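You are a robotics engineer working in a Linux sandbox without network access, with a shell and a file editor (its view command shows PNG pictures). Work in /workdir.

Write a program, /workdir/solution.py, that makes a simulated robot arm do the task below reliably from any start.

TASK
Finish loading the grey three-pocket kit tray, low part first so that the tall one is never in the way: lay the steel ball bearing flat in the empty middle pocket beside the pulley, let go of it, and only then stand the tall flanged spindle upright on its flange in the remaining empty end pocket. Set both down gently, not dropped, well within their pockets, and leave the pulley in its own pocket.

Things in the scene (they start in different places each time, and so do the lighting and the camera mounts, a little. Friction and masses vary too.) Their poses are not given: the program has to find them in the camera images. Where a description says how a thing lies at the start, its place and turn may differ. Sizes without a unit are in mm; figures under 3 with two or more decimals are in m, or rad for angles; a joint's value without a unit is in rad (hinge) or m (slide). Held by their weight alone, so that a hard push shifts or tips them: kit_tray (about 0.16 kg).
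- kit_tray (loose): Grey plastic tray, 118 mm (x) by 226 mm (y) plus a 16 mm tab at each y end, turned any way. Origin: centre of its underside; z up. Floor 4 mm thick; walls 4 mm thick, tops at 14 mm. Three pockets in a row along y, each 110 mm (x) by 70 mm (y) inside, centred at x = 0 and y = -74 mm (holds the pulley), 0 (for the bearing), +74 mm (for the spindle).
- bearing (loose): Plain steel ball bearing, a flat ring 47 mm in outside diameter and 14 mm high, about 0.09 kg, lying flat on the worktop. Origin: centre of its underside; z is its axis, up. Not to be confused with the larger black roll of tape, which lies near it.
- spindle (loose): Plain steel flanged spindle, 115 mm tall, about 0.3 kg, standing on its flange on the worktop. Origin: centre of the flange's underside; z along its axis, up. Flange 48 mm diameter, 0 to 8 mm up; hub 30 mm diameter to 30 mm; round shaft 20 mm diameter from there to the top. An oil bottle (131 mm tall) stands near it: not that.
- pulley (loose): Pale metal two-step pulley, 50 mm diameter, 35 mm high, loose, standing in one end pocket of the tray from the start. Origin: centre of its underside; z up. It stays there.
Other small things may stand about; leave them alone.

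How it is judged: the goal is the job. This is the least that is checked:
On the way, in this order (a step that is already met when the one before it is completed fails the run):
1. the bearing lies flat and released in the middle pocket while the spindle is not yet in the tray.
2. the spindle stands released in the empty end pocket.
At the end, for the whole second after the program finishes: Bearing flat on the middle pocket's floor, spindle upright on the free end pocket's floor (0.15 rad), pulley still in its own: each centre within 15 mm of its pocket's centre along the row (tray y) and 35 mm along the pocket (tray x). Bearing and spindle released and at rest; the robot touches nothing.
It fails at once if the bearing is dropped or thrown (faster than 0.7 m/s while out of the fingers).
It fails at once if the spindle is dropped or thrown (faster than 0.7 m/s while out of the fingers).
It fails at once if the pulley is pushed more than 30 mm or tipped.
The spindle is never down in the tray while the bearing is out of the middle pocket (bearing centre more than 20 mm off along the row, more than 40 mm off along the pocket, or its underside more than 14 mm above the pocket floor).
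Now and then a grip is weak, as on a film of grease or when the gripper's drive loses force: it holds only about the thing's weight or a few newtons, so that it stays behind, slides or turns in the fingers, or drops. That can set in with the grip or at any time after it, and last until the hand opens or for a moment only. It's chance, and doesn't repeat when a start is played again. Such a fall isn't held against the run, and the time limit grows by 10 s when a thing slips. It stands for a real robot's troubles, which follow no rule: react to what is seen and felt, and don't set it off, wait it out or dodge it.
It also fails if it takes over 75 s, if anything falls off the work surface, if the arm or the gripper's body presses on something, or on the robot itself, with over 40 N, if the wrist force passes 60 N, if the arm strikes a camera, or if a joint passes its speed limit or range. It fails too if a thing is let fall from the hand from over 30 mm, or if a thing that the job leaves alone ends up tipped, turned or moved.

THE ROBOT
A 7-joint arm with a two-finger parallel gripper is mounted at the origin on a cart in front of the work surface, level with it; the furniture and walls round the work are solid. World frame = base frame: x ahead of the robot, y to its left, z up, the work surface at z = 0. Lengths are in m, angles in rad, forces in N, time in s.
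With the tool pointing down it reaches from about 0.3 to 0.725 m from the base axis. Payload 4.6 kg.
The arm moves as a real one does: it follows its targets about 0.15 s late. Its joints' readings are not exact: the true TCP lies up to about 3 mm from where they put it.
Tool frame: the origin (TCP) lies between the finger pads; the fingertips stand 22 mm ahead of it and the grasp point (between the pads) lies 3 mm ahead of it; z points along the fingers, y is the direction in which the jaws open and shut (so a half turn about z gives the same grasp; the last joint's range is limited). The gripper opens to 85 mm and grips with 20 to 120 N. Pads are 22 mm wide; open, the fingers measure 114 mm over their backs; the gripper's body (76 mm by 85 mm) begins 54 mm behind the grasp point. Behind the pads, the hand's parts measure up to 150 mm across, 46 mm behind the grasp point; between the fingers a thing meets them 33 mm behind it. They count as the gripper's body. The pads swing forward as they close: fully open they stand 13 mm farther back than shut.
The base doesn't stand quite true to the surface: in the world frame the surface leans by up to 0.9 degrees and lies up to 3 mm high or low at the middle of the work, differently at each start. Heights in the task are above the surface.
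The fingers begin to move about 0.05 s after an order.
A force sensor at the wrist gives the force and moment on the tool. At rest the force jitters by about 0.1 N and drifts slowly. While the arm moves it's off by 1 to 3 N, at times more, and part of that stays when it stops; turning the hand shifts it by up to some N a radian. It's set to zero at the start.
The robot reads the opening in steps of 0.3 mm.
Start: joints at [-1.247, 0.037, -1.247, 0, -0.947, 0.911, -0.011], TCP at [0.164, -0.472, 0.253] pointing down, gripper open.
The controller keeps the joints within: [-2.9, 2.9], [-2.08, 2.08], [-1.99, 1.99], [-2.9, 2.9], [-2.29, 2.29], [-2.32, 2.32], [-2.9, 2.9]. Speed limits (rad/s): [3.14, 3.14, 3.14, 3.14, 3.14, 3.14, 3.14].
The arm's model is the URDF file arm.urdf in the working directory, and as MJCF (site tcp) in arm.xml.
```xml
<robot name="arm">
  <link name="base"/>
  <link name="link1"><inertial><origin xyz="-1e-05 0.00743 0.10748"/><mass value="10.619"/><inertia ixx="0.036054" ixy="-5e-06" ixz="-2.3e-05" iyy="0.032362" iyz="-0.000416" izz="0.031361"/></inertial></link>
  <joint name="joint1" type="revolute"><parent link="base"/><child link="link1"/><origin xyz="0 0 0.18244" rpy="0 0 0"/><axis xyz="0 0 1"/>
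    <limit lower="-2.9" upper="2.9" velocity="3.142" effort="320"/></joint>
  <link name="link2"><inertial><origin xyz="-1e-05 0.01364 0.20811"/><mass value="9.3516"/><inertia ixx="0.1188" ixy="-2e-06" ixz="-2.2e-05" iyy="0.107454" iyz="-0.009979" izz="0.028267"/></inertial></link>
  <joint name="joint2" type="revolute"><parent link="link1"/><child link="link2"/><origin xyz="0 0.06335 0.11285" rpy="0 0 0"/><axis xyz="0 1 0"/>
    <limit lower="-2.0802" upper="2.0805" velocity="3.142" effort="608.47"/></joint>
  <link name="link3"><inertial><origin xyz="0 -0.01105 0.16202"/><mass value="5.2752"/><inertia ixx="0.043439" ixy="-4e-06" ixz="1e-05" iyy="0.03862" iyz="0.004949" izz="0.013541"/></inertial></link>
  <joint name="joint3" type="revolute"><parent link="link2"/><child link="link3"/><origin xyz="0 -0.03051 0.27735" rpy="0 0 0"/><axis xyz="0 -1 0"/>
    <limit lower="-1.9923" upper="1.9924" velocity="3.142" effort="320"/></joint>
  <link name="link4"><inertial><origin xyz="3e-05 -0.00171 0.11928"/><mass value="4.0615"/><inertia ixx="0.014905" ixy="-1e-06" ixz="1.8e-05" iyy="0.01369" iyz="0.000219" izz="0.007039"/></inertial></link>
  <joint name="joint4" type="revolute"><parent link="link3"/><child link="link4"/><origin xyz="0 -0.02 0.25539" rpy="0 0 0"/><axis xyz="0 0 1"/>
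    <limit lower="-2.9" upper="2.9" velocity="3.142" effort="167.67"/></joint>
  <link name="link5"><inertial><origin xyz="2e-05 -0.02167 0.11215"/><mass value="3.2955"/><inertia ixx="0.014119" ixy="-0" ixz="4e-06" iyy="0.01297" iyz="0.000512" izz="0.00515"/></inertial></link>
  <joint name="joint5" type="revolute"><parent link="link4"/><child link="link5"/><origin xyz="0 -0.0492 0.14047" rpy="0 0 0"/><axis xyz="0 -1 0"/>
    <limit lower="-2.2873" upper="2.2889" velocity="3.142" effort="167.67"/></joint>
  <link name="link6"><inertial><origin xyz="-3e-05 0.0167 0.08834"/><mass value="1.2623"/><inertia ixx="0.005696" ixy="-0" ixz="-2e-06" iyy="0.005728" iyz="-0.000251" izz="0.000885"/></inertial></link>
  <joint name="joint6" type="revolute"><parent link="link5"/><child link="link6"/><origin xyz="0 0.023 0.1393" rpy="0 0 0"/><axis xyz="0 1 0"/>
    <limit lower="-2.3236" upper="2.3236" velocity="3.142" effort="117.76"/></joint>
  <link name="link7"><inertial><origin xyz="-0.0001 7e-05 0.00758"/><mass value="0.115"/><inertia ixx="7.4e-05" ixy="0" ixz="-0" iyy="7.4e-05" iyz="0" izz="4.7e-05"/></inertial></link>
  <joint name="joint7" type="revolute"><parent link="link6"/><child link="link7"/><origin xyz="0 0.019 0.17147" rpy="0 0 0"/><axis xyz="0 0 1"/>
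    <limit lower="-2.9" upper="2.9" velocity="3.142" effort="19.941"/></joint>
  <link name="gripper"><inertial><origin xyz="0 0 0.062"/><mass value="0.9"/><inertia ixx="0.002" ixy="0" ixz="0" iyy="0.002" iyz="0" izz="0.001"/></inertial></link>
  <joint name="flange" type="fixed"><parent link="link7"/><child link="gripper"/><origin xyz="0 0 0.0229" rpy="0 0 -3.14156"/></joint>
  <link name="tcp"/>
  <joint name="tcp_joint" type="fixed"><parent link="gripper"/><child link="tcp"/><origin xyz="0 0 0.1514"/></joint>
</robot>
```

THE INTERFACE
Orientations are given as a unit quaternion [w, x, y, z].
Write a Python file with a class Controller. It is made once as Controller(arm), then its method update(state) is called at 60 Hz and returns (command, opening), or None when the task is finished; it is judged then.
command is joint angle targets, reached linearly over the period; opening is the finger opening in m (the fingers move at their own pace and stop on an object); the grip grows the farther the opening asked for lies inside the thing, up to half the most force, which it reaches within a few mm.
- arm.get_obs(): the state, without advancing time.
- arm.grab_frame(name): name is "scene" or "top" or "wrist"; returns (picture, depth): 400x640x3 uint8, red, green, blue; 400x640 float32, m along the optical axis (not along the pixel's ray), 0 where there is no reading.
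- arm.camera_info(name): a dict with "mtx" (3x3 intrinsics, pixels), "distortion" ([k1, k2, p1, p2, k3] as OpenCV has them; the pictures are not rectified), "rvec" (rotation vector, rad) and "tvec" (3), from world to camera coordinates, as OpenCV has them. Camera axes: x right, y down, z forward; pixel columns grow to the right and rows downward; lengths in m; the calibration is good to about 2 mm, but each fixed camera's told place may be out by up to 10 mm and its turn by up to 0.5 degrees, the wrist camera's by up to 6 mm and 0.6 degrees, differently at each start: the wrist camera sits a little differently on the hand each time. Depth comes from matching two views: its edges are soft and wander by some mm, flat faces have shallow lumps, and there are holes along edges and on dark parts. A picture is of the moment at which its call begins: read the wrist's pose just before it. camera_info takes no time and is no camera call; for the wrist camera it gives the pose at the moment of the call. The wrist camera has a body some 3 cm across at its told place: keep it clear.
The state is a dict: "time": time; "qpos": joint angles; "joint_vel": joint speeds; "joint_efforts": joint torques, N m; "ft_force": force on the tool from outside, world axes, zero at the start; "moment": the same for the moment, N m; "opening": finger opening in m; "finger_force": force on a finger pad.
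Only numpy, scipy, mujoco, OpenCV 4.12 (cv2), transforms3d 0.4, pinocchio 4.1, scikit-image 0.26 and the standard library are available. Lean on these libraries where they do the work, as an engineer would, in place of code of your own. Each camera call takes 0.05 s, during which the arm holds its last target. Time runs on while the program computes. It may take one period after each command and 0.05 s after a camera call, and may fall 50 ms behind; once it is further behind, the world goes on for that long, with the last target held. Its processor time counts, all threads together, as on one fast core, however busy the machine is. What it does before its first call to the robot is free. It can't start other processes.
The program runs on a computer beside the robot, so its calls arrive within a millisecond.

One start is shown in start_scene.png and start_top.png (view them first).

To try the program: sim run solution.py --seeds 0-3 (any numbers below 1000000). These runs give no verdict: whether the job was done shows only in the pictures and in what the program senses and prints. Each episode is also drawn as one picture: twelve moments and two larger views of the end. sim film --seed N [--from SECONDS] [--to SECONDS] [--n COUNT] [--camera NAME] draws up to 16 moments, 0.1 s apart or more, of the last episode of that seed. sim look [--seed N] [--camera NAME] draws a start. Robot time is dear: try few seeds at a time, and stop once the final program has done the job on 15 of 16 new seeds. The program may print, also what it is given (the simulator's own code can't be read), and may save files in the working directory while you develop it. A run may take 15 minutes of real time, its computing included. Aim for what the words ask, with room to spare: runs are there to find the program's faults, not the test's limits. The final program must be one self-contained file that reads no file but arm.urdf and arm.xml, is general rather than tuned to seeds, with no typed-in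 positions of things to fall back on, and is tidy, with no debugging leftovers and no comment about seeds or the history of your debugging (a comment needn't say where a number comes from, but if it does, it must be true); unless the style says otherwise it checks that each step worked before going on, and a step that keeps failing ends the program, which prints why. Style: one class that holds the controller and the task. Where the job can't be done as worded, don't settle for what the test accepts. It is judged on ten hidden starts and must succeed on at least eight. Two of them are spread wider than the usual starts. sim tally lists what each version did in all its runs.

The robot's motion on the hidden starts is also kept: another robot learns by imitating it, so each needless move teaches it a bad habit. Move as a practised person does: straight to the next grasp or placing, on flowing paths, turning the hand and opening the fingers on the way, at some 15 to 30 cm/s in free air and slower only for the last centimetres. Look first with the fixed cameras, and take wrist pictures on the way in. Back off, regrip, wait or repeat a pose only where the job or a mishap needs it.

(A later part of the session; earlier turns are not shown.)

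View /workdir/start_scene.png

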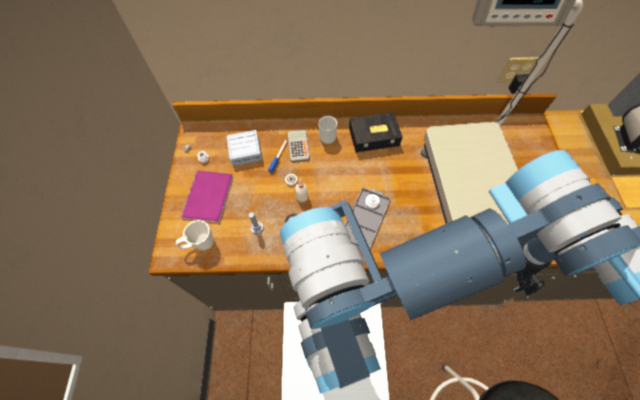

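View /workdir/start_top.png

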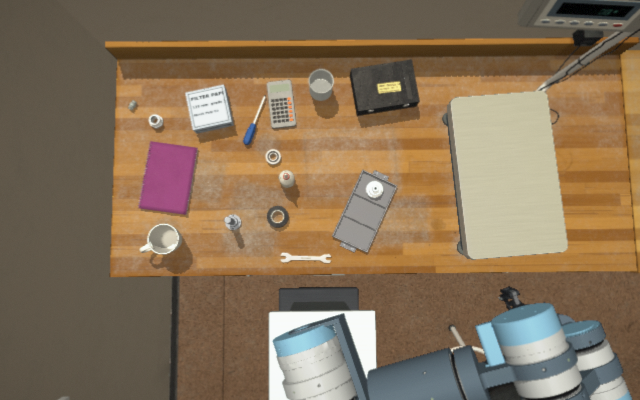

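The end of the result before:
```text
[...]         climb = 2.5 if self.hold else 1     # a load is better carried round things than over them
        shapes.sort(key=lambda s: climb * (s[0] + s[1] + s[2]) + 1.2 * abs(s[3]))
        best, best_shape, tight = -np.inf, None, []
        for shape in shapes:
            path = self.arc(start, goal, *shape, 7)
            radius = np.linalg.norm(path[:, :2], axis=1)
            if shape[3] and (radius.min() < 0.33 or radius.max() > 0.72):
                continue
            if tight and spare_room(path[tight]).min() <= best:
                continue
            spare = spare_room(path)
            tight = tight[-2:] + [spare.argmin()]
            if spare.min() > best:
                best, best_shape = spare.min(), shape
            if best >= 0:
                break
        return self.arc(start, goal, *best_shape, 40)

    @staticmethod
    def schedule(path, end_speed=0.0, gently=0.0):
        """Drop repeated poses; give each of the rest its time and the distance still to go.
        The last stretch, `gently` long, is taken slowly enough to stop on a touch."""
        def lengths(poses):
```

```bash
cd /workdir; sim run solution.py --seeds 100-103
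```

```text
seed 100: ran (19.59 s, 0.14 s of it while the program computed)
  peaks (forces smoothed over 0.04 s; joint_speed as a share of its limit): {'wrist_N': 21.87, 'joint_speed': 0.28}
  printed:
    The carrying of the bearing was broken off.
    Looking for the bearing.
    The bearing is in its pocket, 1 mm from the centre.
    The spindle is in its pocket, 1 mm from the centre.
    Done: the bearing and the spindle are in their pockets.
seed 101: ran (15.79 s, 0.41 s of it while the program computed)
  peaks (forces smoothed over 0.04 s; joint_speed as a share of its limit): {'wrist_N': 21.98, 'joint_speed': 0.25}
  printed:
    The bearing is in its pocket, 1 mm from the centre.
    The spindle is in its pocket, 1 mm from the centre.
    Done: the bearing and the spindle are in their pockets.
seed 102: ran (17.39 s, 0.36 s of it while the program computed)
  peaks (forces smoothed over 0.04 s; joint_speed as a share of its limit): {'wrist_N': 24.49, 'joint_speed': 0.28}
  printed:
    The bearing is in its pocket, 1 mm from the centre.
    The spindle is in its pocket, 1 mm from the centre.
    Done: the bearing and the spindle are in their pockets.
seed 103: ran (16.34 s, 0.19 s of it while the program computed)
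  peaks (forces smoothed over 0.04 s; joint_speed as a share of its limit): {'wrist_N': 19.36, 'joint_speed': 0.22}
  printed:
    The bearing is in its pocket, 0 mm from the centre.
    The spindle is in its pocket, 0 mm from the centre.
    Done: the bearing and the spindle are in their pockets.
seed 100 drawn, picture: /workdir/pics/film_34_100.png
seed 101 drawn, picture: /workdir/pics/film_34_101.png
seed 102 drawn, picture: /workdir/pics/film_34_102.png
seed 103 drawn, picture: /workdir/pics/film_34_103.png
4 run
```

```bash
cd /workdir; cat > ends.py <<'E'
import cv2,glob,sys,numpy as np,subprocess
o=[]
for s in sys.argv[1:]:
    subprocess.run(f'sim look --seed {s} --camera top',shell=True,capture_output=True)
    f=cv2.imread(glob.glob(f'pics/film_*_{s}.png')[-1]);a=cv2.imread(f'pics/look_{s}.png')
    o.append(np.hstack([cv2.resize(a,(720,450)),f[675:]]))
cv2.imwrite('pics/a.png',np.vstack(o))
E
python ends.py 100 101 102 103; sim film --seed 100 --from 4 --to 11 --n 16 --camera wrist
```

View /workdir/pics/a.png

```text
picture: /workdir/pics/part_2_100.png
[ WARN:0@2.765] global loadsave.cpp:275 findDecoder imread_('pics/look_100.png'): can't open/read file: check file path/integrity
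Traceback (most recent call last):
  File "/workdir/ends.py", line 6, in <module>
    o.append(np.hstack([cv2.resize(a,(720,450)),f[675:]]))
                        ~~~~~~~~~~^^^^^^^^^^^^^
cv2.error: OpenCV(4.12.0) /io/opencv/modules/imgproc/src/resize.cpp:4208: error: (-215:Assertion failed) !ssize.empty() in function 'resize'
```

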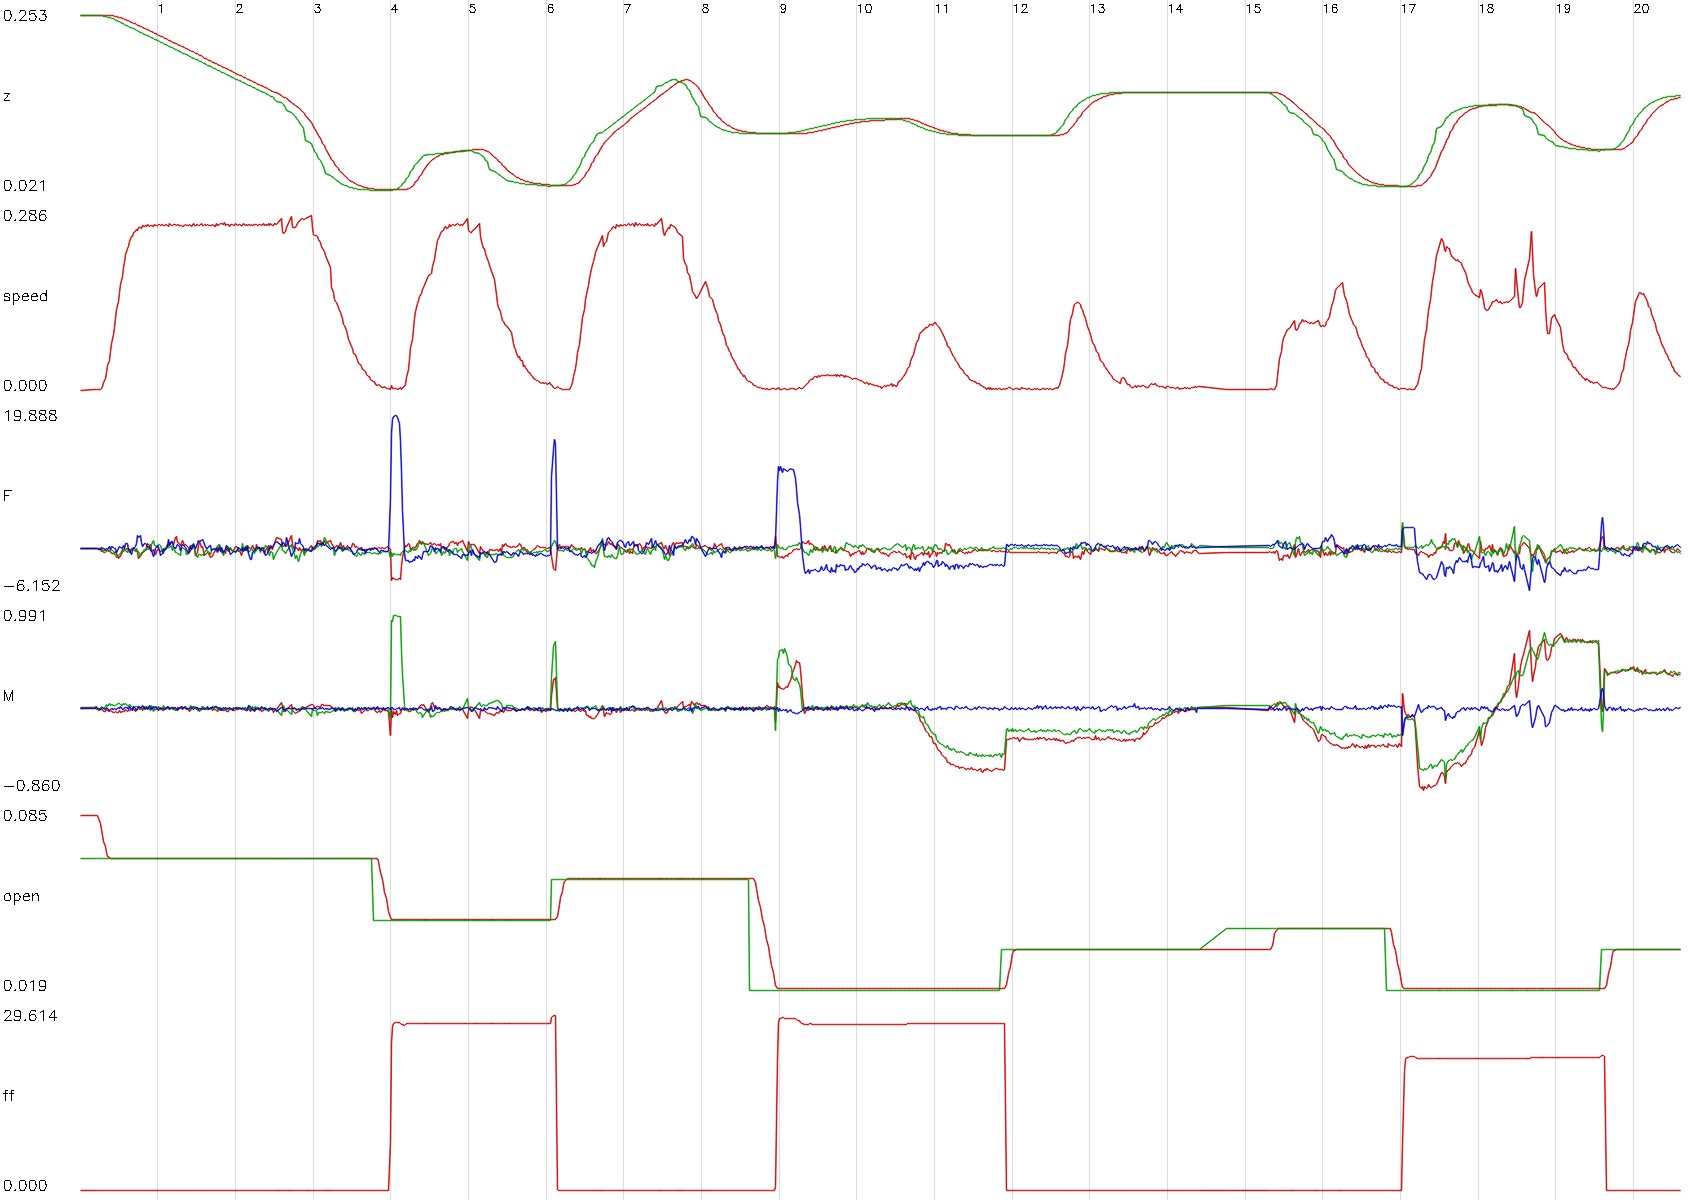

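```bash
cd /workdir; cat > ends.py <<'E'
import cv2,glob,sys,numpy as np,subprocess
o=[]
for s in sys.argv[1:]:
    p=subprocess.run(f'sim look --seed {s} --camera top',shell=True,capture_output=True,text=True).stdout.split()[-1]
    f=cv2.imread(glob.glob(f'pics/film_*_{s}.png')[-1]);a=cv2.imread(p)
    o.append(np.hstack([cv2.resize(a,(720,450)),f[675:]]))
cv2.imwrite('pics/a.png',np.vstack(o))
E
python ends.py 100 101 102 103
```

View /workdir/pics/a.png

View /workdir/pics/part_2_100.png

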